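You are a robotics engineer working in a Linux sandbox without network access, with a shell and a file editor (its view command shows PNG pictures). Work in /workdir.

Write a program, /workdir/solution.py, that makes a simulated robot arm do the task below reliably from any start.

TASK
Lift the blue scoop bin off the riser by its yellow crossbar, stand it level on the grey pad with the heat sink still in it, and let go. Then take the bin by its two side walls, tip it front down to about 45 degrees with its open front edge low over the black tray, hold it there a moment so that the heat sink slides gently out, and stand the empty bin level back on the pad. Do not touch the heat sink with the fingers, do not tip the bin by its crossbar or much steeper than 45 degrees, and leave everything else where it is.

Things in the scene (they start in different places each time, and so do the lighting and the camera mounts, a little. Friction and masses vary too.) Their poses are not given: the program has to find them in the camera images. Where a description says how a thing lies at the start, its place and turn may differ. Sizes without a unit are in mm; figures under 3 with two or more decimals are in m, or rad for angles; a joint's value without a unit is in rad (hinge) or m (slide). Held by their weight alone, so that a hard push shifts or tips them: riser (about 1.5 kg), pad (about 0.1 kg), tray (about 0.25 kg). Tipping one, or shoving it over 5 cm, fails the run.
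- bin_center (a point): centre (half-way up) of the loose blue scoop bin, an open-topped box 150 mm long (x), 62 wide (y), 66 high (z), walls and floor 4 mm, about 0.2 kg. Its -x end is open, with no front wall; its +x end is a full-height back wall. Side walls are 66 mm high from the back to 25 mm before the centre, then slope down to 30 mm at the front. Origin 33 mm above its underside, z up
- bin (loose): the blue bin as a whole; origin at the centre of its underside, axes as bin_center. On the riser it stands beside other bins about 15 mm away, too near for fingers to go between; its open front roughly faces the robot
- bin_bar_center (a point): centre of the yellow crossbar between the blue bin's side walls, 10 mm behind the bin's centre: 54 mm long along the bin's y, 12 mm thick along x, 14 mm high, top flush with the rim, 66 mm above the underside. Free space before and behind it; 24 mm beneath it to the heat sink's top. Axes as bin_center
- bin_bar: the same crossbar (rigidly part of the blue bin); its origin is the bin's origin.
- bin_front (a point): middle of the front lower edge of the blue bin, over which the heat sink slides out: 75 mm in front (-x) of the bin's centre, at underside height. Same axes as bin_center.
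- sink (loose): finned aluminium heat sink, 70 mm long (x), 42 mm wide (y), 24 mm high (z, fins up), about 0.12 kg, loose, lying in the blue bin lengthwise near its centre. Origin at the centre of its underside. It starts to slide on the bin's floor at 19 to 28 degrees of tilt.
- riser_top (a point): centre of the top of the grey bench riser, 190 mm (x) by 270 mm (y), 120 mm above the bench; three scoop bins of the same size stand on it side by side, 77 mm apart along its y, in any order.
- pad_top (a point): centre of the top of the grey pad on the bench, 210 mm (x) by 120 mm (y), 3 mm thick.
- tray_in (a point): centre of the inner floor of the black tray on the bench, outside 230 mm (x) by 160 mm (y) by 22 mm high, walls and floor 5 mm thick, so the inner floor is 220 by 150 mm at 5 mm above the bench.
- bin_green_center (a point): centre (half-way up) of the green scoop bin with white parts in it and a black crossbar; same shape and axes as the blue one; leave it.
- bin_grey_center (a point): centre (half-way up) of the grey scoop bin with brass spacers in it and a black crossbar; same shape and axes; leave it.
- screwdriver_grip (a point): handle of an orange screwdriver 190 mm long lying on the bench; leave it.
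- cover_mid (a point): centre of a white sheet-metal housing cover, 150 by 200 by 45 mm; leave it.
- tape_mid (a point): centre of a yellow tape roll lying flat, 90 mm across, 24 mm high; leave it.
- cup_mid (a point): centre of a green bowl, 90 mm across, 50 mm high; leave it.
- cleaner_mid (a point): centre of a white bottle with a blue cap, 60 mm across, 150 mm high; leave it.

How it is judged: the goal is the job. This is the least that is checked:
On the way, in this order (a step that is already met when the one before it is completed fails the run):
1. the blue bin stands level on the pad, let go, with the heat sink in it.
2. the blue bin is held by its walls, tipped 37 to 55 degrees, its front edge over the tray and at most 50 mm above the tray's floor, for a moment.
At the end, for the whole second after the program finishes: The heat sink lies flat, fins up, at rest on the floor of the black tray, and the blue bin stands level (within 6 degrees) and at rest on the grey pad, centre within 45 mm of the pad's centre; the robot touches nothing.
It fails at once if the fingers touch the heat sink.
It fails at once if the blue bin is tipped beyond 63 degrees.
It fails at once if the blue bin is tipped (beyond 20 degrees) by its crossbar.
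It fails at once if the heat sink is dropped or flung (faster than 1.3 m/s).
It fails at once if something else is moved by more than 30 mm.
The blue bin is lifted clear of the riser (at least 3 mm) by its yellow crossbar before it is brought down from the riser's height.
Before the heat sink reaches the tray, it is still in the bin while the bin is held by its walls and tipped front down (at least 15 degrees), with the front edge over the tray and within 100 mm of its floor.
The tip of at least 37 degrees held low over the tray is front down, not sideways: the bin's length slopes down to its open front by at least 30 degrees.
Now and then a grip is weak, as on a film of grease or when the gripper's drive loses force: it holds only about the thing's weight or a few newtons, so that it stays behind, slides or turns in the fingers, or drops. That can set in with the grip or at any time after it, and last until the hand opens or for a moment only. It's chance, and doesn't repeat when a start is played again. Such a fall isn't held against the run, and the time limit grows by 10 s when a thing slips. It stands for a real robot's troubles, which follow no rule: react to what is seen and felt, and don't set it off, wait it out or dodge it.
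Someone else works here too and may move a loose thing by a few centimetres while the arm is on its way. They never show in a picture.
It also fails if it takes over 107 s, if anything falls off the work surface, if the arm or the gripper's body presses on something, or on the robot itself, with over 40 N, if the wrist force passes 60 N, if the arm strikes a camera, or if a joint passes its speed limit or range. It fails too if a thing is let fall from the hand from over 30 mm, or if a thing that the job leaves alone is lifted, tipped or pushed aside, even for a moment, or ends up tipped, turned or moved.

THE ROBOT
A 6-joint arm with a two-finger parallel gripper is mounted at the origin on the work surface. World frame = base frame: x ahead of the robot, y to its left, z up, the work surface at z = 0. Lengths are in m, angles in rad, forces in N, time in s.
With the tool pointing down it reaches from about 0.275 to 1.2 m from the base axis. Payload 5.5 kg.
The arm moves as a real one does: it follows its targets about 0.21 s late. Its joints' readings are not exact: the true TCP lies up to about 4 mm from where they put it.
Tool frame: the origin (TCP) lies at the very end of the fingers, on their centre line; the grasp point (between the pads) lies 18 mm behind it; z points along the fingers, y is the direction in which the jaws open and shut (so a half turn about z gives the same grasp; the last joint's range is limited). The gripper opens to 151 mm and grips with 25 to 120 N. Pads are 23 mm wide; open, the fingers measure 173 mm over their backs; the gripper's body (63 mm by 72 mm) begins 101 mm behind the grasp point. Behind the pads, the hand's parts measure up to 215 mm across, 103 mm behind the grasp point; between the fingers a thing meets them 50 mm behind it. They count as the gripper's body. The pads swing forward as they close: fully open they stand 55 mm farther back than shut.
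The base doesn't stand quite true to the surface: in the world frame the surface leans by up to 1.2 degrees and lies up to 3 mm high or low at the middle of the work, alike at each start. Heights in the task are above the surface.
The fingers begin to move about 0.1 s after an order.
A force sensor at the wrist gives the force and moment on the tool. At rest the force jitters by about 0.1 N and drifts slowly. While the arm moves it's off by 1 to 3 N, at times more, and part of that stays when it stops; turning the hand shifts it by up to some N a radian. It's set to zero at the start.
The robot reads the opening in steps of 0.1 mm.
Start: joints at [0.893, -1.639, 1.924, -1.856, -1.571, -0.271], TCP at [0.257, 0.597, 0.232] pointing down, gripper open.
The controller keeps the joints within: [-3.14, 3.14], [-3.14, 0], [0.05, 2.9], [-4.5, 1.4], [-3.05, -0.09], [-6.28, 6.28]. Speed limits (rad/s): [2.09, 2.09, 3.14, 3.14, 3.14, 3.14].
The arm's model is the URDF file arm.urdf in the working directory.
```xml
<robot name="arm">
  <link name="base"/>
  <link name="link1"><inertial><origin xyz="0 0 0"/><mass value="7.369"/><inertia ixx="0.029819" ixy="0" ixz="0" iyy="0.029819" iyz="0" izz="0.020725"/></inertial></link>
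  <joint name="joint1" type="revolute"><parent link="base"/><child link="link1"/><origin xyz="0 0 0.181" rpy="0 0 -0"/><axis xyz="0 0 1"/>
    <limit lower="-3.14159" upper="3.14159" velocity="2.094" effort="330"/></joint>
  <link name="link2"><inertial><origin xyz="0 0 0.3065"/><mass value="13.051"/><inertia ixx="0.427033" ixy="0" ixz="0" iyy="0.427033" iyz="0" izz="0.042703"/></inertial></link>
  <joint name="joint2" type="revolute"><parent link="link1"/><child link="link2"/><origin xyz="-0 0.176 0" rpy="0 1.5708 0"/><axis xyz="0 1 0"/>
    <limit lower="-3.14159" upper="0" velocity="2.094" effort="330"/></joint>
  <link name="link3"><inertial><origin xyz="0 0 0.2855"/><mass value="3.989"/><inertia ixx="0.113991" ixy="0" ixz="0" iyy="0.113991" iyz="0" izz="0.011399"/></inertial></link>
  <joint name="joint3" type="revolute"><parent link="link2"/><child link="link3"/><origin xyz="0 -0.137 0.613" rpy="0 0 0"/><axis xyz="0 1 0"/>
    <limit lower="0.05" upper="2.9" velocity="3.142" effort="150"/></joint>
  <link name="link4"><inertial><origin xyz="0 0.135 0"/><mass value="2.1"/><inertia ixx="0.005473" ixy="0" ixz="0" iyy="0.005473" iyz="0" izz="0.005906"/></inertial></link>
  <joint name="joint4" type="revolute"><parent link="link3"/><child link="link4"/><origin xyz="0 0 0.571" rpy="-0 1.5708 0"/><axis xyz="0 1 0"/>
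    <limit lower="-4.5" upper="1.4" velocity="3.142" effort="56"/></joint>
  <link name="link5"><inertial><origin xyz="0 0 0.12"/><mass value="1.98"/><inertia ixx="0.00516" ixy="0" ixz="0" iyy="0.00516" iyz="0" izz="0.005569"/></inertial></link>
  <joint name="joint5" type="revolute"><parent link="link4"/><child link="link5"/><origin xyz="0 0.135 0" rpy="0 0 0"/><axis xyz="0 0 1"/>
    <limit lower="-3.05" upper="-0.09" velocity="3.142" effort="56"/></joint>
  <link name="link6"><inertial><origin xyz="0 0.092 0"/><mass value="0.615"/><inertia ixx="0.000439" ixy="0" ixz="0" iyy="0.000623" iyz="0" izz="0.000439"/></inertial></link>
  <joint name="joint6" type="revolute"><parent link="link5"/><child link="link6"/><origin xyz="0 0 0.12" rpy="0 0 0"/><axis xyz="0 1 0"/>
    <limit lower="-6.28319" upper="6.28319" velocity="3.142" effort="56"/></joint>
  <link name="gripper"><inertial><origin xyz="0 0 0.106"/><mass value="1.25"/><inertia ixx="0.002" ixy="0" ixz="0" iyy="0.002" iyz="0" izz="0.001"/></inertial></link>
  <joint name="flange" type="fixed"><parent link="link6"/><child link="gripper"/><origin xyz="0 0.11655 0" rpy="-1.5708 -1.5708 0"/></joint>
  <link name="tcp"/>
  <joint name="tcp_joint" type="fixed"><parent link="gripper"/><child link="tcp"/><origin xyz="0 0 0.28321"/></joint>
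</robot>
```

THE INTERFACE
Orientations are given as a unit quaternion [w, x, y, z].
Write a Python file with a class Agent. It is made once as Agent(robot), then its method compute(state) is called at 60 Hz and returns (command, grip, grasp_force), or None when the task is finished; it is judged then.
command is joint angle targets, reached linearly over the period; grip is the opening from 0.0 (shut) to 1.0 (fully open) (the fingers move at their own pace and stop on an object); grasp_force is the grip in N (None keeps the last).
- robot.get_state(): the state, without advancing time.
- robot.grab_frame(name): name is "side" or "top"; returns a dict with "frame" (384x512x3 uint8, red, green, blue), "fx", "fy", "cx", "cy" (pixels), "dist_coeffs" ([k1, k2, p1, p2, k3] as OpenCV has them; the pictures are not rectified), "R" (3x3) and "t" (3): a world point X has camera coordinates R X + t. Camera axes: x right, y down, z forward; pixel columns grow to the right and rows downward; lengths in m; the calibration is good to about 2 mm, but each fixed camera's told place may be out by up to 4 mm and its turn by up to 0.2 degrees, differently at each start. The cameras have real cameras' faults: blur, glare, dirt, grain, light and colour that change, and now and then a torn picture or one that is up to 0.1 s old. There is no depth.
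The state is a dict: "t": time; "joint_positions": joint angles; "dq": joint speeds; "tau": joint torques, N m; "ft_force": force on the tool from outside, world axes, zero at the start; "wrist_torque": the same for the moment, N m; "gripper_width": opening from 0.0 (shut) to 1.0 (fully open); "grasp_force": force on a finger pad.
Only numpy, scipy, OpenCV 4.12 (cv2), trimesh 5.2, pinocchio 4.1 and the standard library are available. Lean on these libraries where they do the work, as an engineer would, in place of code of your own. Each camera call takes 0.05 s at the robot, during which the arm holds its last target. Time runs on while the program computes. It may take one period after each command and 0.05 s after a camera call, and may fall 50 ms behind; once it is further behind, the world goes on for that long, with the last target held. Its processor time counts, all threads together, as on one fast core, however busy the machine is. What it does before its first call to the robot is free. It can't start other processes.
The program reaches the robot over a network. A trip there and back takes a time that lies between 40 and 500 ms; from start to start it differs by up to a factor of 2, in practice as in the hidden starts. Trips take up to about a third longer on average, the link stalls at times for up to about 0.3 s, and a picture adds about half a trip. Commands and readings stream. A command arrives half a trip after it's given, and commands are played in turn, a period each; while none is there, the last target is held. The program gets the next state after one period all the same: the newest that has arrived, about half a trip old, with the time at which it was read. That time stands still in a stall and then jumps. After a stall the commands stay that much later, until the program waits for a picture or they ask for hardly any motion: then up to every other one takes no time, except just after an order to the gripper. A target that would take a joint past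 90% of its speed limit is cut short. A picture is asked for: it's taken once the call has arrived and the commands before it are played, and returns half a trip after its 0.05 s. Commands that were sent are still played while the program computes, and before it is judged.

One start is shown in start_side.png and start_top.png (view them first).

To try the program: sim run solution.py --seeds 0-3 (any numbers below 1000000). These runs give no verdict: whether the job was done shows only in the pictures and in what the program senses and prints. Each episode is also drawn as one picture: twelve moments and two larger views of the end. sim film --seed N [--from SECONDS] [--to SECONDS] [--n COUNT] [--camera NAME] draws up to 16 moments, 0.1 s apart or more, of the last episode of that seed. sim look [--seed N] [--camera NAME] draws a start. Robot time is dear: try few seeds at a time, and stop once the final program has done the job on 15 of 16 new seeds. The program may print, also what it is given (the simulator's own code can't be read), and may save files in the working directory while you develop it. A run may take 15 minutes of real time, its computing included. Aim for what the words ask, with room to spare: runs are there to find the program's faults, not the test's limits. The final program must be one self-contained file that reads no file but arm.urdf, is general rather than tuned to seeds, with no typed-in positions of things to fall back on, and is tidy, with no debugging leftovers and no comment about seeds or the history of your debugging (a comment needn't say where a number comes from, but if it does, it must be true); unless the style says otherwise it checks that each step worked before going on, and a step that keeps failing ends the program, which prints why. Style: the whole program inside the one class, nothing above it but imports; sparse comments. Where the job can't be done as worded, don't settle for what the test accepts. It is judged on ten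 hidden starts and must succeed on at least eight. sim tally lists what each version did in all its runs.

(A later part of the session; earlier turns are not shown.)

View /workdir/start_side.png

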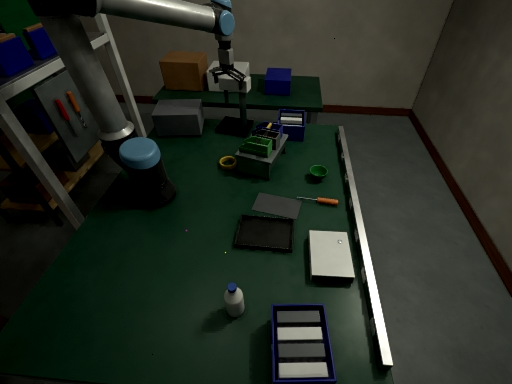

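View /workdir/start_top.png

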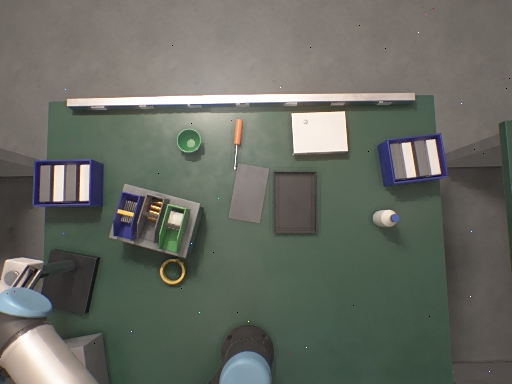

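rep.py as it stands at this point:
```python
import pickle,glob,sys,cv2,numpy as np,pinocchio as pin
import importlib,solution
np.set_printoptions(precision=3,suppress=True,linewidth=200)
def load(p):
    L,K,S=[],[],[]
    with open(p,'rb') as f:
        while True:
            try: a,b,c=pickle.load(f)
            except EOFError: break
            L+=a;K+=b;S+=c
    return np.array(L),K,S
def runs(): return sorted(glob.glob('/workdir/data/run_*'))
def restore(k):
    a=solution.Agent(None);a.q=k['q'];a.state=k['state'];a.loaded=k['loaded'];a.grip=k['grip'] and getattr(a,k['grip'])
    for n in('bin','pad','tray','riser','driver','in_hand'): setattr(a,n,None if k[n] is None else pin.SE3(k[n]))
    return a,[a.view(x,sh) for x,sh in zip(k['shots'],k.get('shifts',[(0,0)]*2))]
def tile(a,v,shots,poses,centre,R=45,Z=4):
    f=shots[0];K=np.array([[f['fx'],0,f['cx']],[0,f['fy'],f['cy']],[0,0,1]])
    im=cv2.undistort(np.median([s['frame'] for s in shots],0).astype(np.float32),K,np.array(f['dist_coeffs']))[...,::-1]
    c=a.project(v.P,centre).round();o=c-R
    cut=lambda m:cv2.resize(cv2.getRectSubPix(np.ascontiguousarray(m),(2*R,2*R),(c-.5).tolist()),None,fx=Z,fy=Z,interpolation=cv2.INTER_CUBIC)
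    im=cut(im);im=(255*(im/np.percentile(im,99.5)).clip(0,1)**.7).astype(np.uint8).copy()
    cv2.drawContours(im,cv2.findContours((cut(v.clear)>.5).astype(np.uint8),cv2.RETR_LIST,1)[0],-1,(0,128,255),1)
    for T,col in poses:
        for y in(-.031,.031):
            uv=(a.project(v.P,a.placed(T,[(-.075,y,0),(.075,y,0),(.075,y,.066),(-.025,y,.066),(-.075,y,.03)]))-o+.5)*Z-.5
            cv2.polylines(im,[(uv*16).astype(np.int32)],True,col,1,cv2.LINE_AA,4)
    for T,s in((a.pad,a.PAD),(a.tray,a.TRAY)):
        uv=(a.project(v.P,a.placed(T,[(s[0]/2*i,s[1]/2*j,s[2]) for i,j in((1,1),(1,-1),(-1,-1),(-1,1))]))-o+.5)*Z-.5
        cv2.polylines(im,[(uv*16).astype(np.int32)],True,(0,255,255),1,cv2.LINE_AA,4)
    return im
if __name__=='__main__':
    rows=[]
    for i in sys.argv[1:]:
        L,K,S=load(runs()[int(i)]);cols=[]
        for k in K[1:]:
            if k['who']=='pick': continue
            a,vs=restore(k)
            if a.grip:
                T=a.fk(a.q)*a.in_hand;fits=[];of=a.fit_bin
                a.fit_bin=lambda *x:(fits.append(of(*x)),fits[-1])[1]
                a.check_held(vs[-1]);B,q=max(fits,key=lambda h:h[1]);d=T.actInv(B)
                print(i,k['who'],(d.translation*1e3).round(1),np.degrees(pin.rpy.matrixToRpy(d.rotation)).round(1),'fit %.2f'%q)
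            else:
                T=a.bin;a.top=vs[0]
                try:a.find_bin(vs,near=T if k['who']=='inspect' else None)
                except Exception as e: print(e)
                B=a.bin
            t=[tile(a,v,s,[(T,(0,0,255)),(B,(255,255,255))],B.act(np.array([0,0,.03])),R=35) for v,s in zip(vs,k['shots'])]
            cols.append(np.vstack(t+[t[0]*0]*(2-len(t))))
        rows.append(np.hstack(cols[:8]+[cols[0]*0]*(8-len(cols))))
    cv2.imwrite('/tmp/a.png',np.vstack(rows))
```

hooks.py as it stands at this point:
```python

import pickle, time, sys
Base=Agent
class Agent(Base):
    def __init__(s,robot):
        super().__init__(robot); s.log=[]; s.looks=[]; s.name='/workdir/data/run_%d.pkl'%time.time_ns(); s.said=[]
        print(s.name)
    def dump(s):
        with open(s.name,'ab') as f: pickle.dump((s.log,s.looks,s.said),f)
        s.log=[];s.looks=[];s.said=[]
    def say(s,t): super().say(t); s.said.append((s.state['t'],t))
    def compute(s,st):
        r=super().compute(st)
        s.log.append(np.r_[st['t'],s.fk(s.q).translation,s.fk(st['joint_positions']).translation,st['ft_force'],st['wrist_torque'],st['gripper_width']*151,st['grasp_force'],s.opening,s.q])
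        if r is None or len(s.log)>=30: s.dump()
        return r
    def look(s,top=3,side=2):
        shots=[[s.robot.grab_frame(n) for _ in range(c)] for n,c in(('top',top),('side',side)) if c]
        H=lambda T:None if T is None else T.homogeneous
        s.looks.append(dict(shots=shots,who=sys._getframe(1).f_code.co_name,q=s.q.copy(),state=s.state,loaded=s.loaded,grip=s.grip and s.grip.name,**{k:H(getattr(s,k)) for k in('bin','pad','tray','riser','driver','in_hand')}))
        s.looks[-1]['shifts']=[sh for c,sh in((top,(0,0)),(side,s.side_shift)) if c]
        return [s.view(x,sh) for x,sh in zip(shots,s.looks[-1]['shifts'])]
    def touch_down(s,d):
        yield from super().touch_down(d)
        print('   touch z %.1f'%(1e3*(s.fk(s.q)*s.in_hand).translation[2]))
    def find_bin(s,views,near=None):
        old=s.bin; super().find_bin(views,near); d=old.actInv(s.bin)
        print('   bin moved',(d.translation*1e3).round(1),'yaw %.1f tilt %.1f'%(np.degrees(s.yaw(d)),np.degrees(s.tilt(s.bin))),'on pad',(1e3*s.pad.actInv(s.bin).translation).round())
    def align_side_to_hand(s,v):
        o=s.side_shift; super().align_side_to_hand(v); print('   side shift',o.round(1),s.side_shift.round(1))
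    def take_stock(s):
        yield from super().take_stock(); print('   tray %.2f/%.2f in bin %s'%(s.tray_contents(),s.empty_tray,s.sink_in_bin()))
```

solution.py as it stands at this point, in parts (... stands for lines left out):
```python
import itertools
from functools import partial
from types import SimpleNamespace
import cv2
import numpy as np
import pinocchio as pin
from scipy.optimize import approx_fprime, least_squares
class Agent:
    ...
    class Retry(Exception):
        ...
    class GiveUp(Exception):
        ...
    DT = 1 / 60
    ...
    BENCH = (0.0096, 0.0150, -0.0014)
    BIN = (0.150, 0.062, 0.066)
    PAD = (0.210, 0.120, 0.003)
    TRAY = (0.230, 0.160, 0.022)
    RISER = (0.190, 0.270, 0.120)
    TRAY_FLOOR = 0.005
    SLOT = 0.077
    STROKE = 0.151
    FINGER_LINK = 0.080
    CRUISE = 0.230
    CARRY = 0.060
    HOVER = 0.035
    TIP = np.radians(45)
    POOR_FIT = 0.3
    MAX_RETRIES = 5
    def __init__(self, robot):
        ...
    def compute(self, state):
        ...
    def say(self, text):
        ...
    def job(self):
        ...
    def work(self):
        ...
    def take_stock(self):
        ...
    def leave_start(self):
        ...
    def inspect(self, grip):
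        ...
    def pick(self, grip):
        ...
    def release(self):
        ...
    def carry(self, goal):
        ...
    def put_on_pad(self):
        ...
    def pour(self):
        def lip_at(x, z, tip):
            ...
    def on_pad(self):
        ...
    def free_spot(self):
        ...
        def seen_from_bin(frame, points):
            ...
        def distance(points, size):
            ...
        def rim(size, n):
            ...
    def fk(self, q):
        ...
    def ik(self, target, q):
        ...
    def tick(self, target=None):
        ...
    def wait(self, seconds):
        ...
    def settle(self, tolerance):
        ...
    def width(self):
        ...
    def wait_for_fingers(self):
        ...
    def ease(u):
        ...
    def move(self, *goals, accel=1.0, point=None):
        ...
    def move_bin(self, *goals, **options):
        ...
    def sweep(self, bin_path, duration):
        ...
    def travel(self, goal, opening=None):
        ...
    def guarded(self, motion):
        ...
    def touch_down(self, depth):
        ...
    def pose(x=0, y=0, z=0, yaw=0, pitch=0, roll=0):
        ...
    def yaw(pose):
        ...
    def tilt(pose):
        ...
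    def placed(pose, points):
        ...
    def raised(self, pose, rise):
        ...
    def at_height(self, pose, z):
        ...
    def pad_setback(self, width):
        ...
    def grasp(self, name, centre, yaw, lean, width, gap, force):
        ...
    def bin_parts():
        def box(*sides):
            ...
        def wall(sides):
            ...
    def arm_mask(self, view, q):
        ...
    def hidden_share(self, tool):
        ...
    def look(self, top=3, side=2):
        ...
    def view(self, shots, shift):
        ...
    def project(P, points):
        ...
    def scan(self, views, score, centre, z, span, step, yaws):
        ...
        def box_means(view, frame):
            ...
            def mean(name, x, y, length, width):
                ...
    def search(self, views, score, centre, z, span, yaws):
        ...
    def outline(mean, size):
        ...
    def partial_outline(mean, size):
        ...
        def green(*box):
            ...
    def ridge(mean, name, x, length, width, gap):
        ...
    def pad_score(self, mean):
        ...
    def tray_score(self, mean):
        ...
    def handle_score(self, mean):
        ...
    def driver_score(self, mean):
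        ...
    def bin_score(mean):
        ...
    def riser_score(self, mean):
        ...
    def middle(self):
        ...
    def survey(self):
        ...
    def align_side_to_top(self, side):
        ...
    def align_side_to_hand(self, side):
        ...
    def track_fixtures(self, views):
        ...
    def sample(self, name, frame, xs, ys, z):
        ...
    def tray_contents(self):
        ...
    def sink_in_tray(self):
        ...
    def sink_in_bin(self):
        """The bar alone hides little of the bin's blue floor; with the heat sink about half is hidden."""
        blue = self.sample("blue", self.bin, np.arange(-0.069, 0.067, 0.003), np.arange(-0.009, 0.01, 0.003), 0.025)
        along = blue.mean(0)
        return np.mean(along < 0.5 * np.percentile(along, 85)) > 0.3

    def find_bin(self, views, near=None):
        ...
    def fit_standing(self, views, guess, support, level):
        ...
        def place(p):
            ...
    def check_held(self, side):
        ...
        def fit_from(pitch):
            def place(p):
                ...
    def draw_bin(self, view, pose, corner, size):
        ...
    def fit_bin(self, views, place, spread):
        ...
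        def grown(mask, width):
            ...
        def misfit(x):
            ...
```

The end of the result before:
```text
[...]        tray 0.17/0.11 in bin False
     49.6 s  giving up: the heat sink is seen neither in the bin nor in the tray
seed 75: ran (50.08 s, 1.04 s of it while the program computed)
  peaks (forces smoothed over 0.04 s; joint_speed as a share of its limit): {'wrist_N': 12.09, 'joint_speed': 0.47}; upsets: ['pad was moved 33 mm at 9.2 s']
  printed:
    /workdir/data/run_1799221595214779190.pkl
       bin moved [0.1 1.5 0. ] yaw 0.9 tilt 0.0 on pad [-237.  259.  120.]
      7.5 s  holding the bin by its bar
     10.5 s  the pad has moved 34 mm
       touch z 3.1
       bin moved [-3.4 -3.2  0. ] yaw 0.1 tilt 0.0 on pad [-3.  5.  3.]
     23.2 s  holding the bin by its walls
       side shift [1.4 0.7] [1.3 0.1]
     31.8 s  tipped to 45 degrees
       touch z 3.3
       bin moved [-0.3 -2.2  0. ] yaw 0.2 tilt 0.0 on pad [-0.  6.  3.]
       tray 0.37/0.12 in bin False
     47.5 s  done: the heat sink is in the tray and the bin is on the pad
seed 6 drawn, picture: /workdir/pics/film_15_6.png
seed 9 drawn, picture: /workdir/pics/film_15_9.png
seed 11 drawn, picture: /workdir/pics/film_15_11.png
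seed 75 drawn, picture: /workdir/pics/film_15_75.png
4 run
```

```bash
cd /workdir; ls data | grep run; python rep.py 5 3 2
```

View /tmp/a.png

```text
run_1799221374573977185.pkl
run_1799221374590532187.pkl
run_1799221595142013678.pkl
run_1799221595163762333.pkl
run_1799221595214779190.pkl
run_1799221595277766295.pkl
 12.0 s  the bin has shifted in the fingers
5 put_on_pad [-2.7 -0.   9.3] [ 0. -6. -0.] fit 0.51
5 pour [3.9 0.  6.6] [0. 0. 0.] fit 0.44
 38.8 s  the bin has shifted in the fingers
5 pour [2.3 0.  3.2] [0.  8.5 0. ] fit 0.51
 45.4 s  the bin has shifted in the fingers
5 put_on_pad [-1.4  0.  14.5] [  0.  -21.7   0. ] fit 0.41
Traceback (most recent call last):
  File "/workdir/rep.py", line 35, in <module>
    L,K,S=load(runs()[int(i)]);cols=[]
          ~~~~^^^^^^^^^^^^^^^^
  File "/workdir/rep.py", line 8, in load
    try: a,b,c=pickle.load(f)
               ~~~~~~~~~~~^^^
ModuleNotFoundError: No module named 'program'
```

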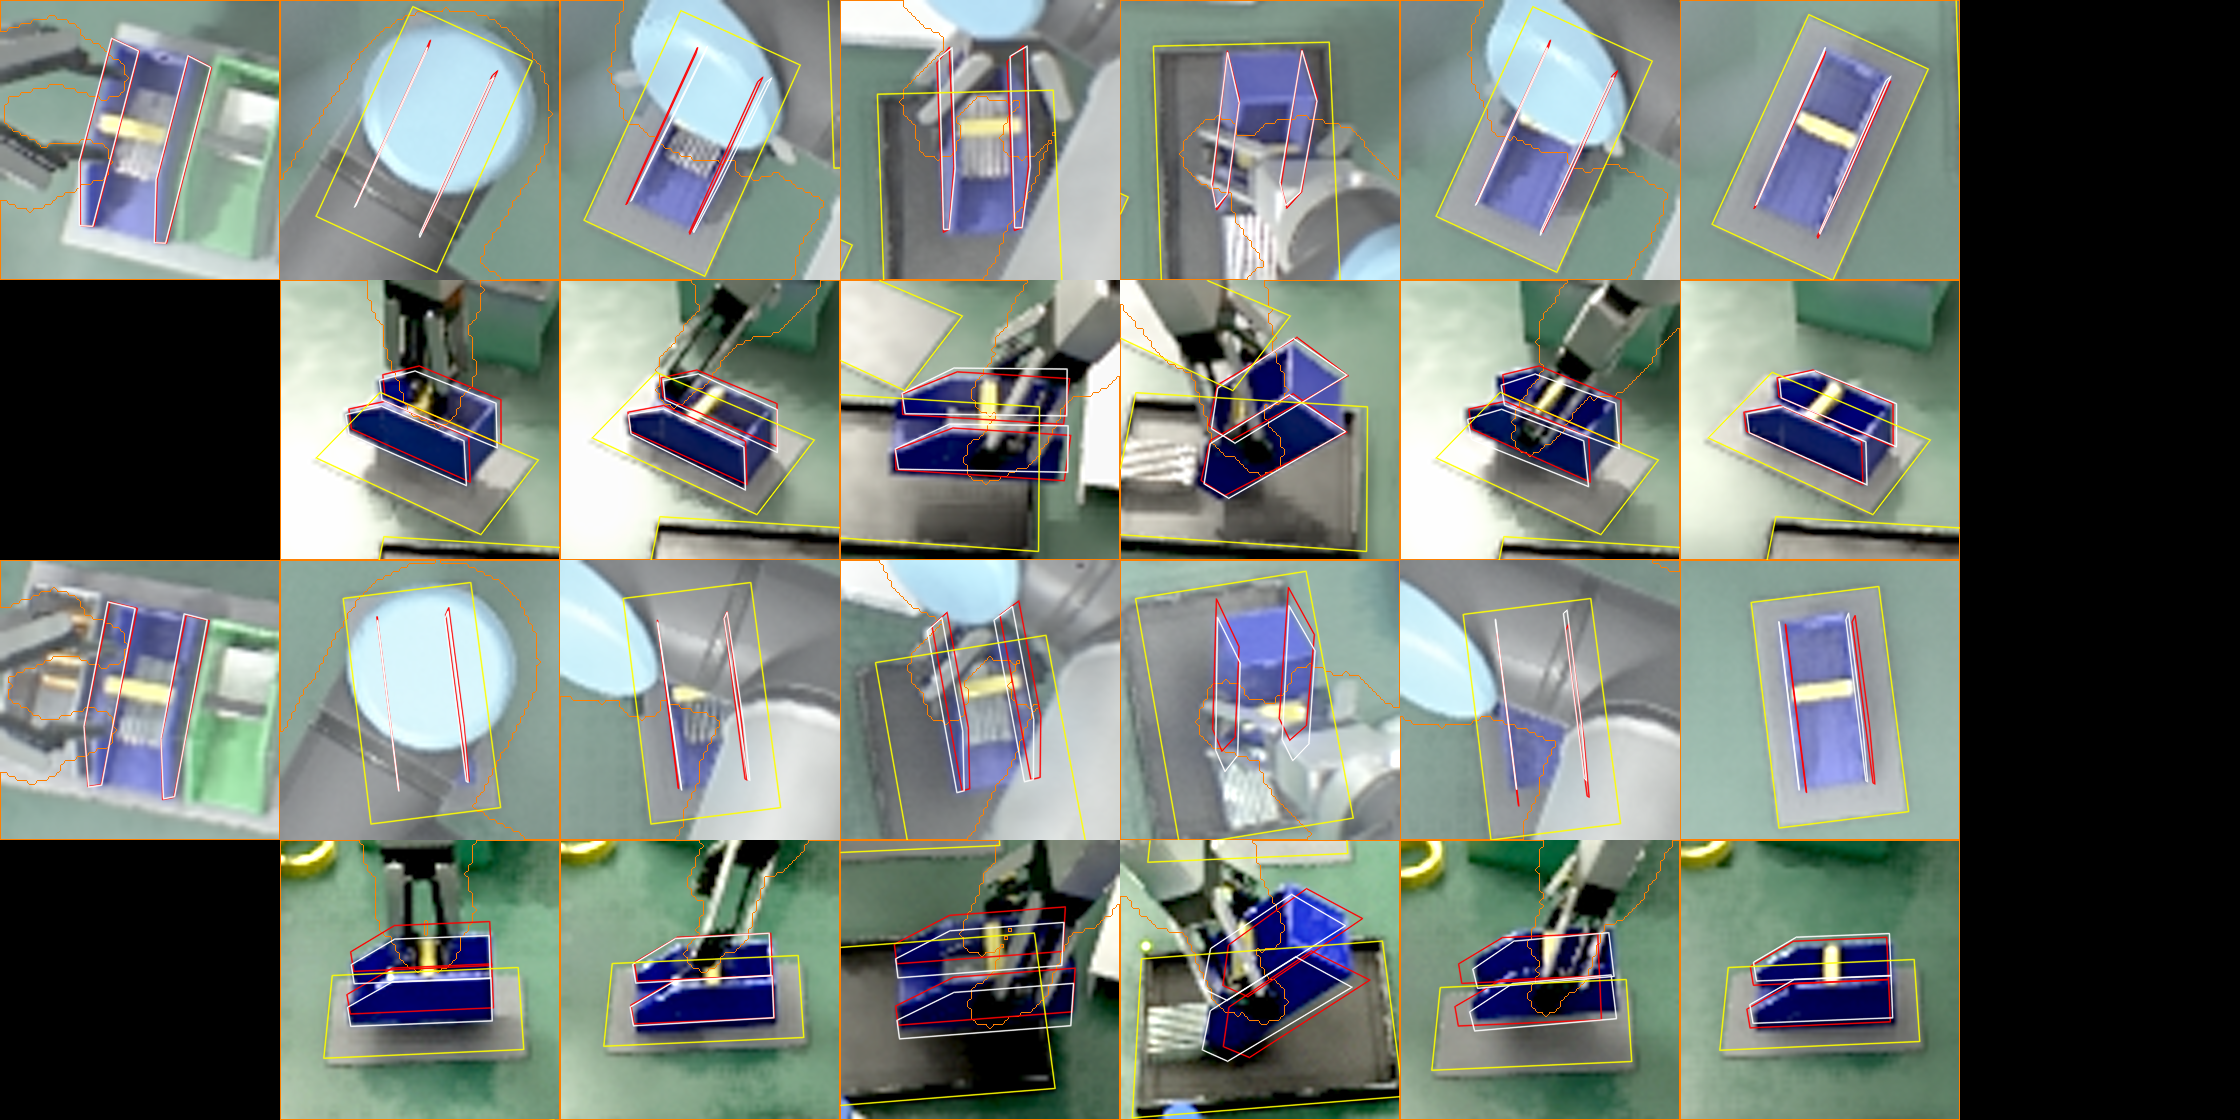

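```bash
cd /workdir; sed -i "s/^import importlib,solution/import solution;solution.Base=solution.Agent;sys.modules['program']=solution/" rep.py; sed -i "s/s.said.append((s.state\['t'\],t))/s.said.append((s.state['t'],str(t)))/" hooks.py; sed -i 's/return np.mean(along < 0.5 \* np.percentile(along, 85)) > 0.3/return bool(np.mean(along < 0.5 * np.percentile(along, 85)) > 0.3)/' solution.py; sed -i "s/a.loaded=k\['loaded'\]/a.loaded=bool(k['loaded'])/" rep.py; python rep.py 5 3 2
```

View /tmp/a.png

```text
 12.0 s  the bin has shifted in the fingers
5 put_on_pad [-2.7 -0.   9.3] [ 0. -6. -0.] fit 0.51
5 pour [3.9 0.  6.6] [0. 0. 0.] fit 0.44
 38.8 s  the bin has shifted in the fingers
5 pour [2.3 0.  3.2] [0.  8.5 0. ] fit 0.51
 45.4 s  the bin has shifted in the fingers
5 put_on_pad [-1.4  0.  14.5] [  0.  -21.7   0. ] fit 0.41
3 put_on_pad [ 1.4 -0.  -2.5] [ 0.   0.9 -0. ] fit 0.95
2 put_on_pad [-8.2  0.  -1.2] [ 0.  -0.3 -0. ] fit 0.90
2 pour [-4.9  0.  -3.9] [ 0.  -2.8 -0. ] fit 0.85
2 pour [-0.6  0.   0.8] [0.  0.2 0. ] fit 0.88
2 put_on_pad [ 0.2 -0.  -0.8] [ 0.  -2.4  0. ] fit 0.93
```

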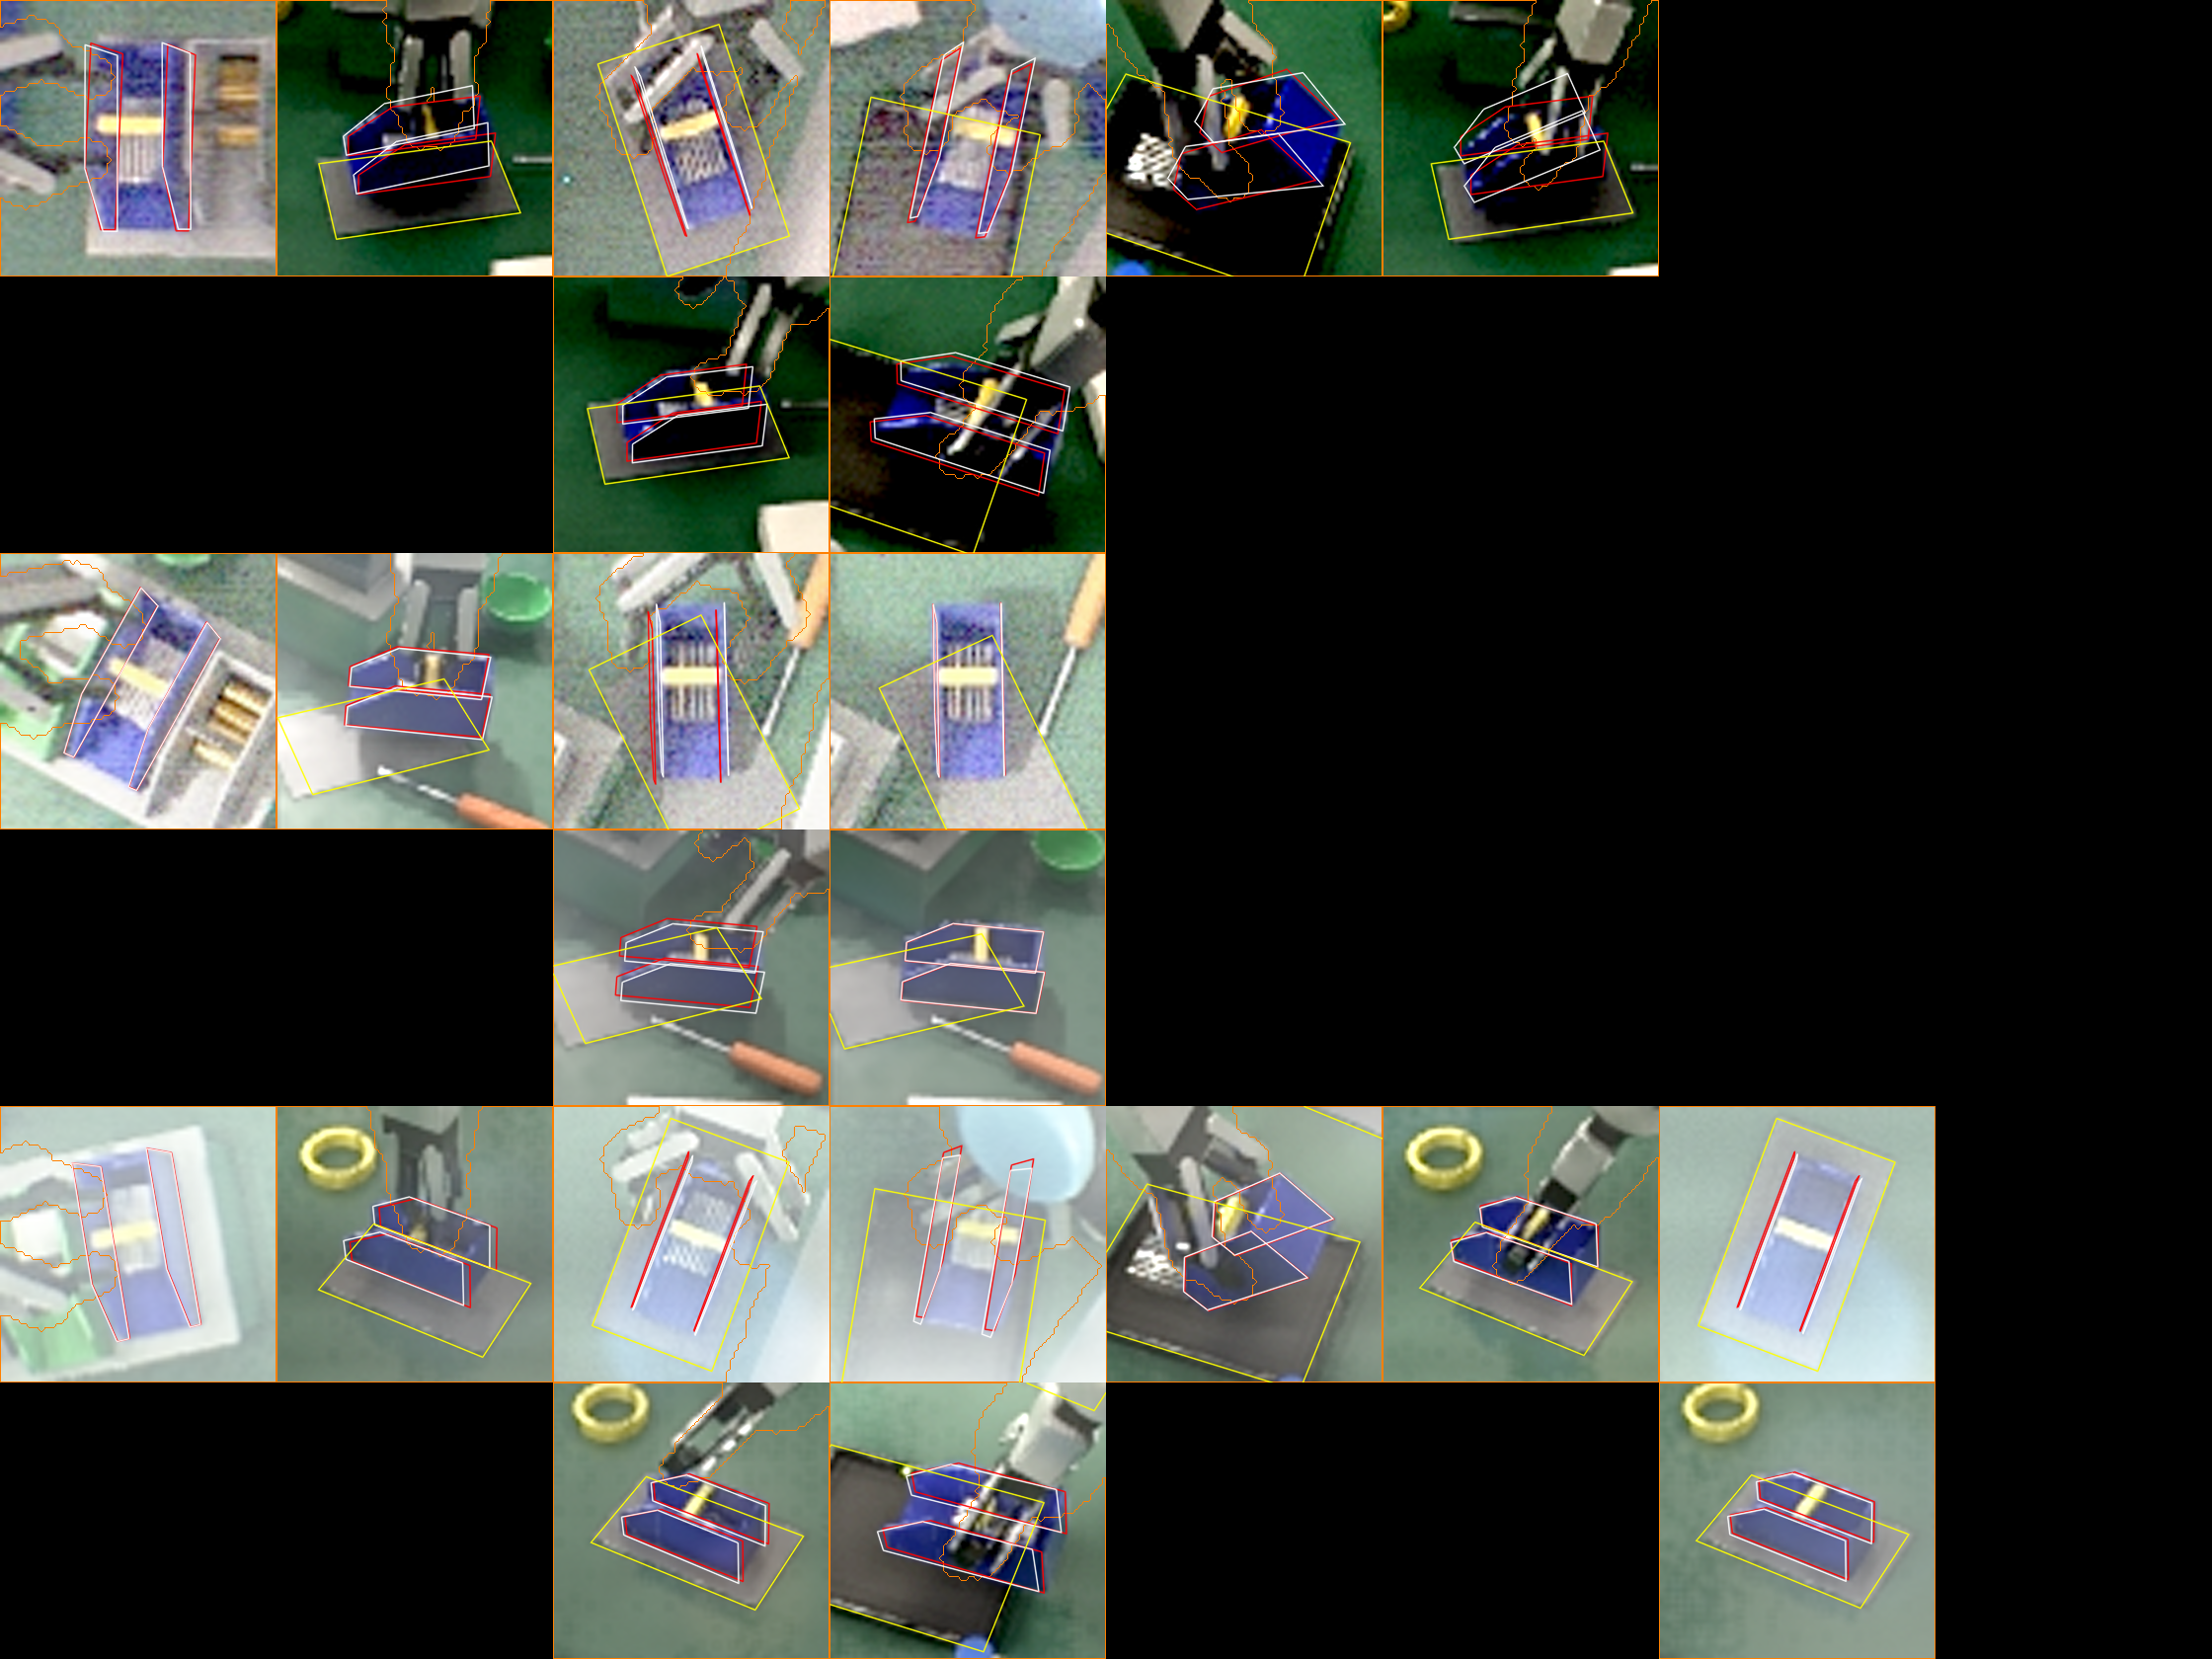

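```bash
cd /workdir; cat > tf.py <<'E'
from rep import *
ims=[]
for i in range(int(sys.argv[1]),len(runs())):
    L,K,S=load(runs()[i])
    for k in K[1:]:
        if k['who'] in('pick',) or (k['who']=='inspect' and len(k['shots'])==1) or (k['who']=='pour' and len(k['shots'])==1): continue
        a,vs=restore(k);log=[];o=a.scan
        a.scan=lambda *x:(log.append(o(*x)),log[-1])[1]
        old=a.pad,a.tray;a.say=lambda t:None;a.track_fixtures(vs);n=len(vs)+2
        print(i,'%5.1f %-11s'%(k['state']['t'],k['who']),*['| %.2f -> %.2f %s %3.0f'%(sum(h[0] for h in l[:-2]),l[-1][0],(1e3*T.actInv(l[-1][1]).translation[:2]).round(),np.degrees(a.yaw(T.actInv(l[-1][1])))) for l,T in zip((log[:n],log[n:]),old)])
E
python tf.py 2; python - <<'E'
from rep import *
ims=[]
for i,j in((2,-1),(3,0),(3,2),(5,-1)):
    k=load(runs()[i])[1][j];ims.append(np.vstack([cv2.resize(np.median([f['frame'] for f in s],0).astype(np.uint8)[130:290,190:370,::-1],None,fx=3,fy=3,interpolation=cv2.INTER_CUBIC) for s in (k['shots']*2)[:2]]))
cv2.imwrite('/tmp/a.png',np.hstack(ims))
E
```

View /tmp/a.png

```text
2  11.5 put_on_pad  | 0.24 -> 0.24 [-0.  3.]  -1 | 0.44 -> 0.44 [-0. -2.]  -1
2  20.1 inspect     | 0.40 -> 0.40 [0. 2.]  -0 | 0.72 -> 0.72 [-0. -2.]   0
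2  27.6 pour        | 0.34 -> 0.34 [2. 2.]  -1 | 0.53 -> 0.52 [ 3. -2.]   0
2  39.4 put_on_pad  | 0.33 -> 0.33 [7. 3.]  -1 | 0.61 -> 0.61 [ 5. -2.]  -1
2  49.6 take_stock  | 0.46 -> 0.46 [3. 0.]  -0 | 0.62 -> 0.60 [ 3. -2.]   0
3  11.4 put_on_pad  | 0.11 -> 0.18 [-22.   0.]  -1 | 0.16 -> 0.16 [ 2. -7.]   0
3  20.1 inspect     | 0.21 -> 0.37 [-23.   0.]   0 | 0.19 -> 0.19 [-0. -7.]   0
3  25.4 take_stock  | 0.50 -> 0.50 [2. 2.]   1 | 0.63 -> 0.62 [ 2. -2.]   0
4  10.5 put_on_pad  | 0.23 -> 0.53 [ 8. 33.]   1 | 0.86 -> 0.85 [ 2. -5.]  -1
4  19.1 inspect     | 0.81 -> 0.81 [0. 0.]   0 | 1.01 -> 1.00 [ 2. -3.]  -1
4  26.0 pour        | 0.78 -> 0.79 [-0. -2.]  -1 | 0.77 -> 0.75 [ 3. -7.]  -2
4  37.5 put_on_pad  | 0.62 -> 0.62 [-0. -3.]   1 | 0.87 -> 0.87 [ 3. -7.]  -1
4  47.5 take_stock  | 0.94 -> 0.93 [ 2. -2.]   0 | 1.22 -> 1.15 [ 2. -5.]  -1
5  12.0 put_on_pad  | 0.62 -> 0.63 [ 2. -3.]  -4 | 0.86 -> 0.87 [ 3. -3.]   1
5  24.5 inspect     | 0.65 -> 0.67 [-3. -3.]  -4 | 1.23 -> 1.21 [ 0. -2.]   1
5  32.7 pour        | 0.62 -> 0.61 [0. 0.]   0 | 0.79 -> 0.69 [ 1. -8.]   1
5  45.4 put_on_pad  | 0.51 -> 0.64 [  3. -18.]  -5 | 0.88 -> 0.93 [10. -8.]   0
```

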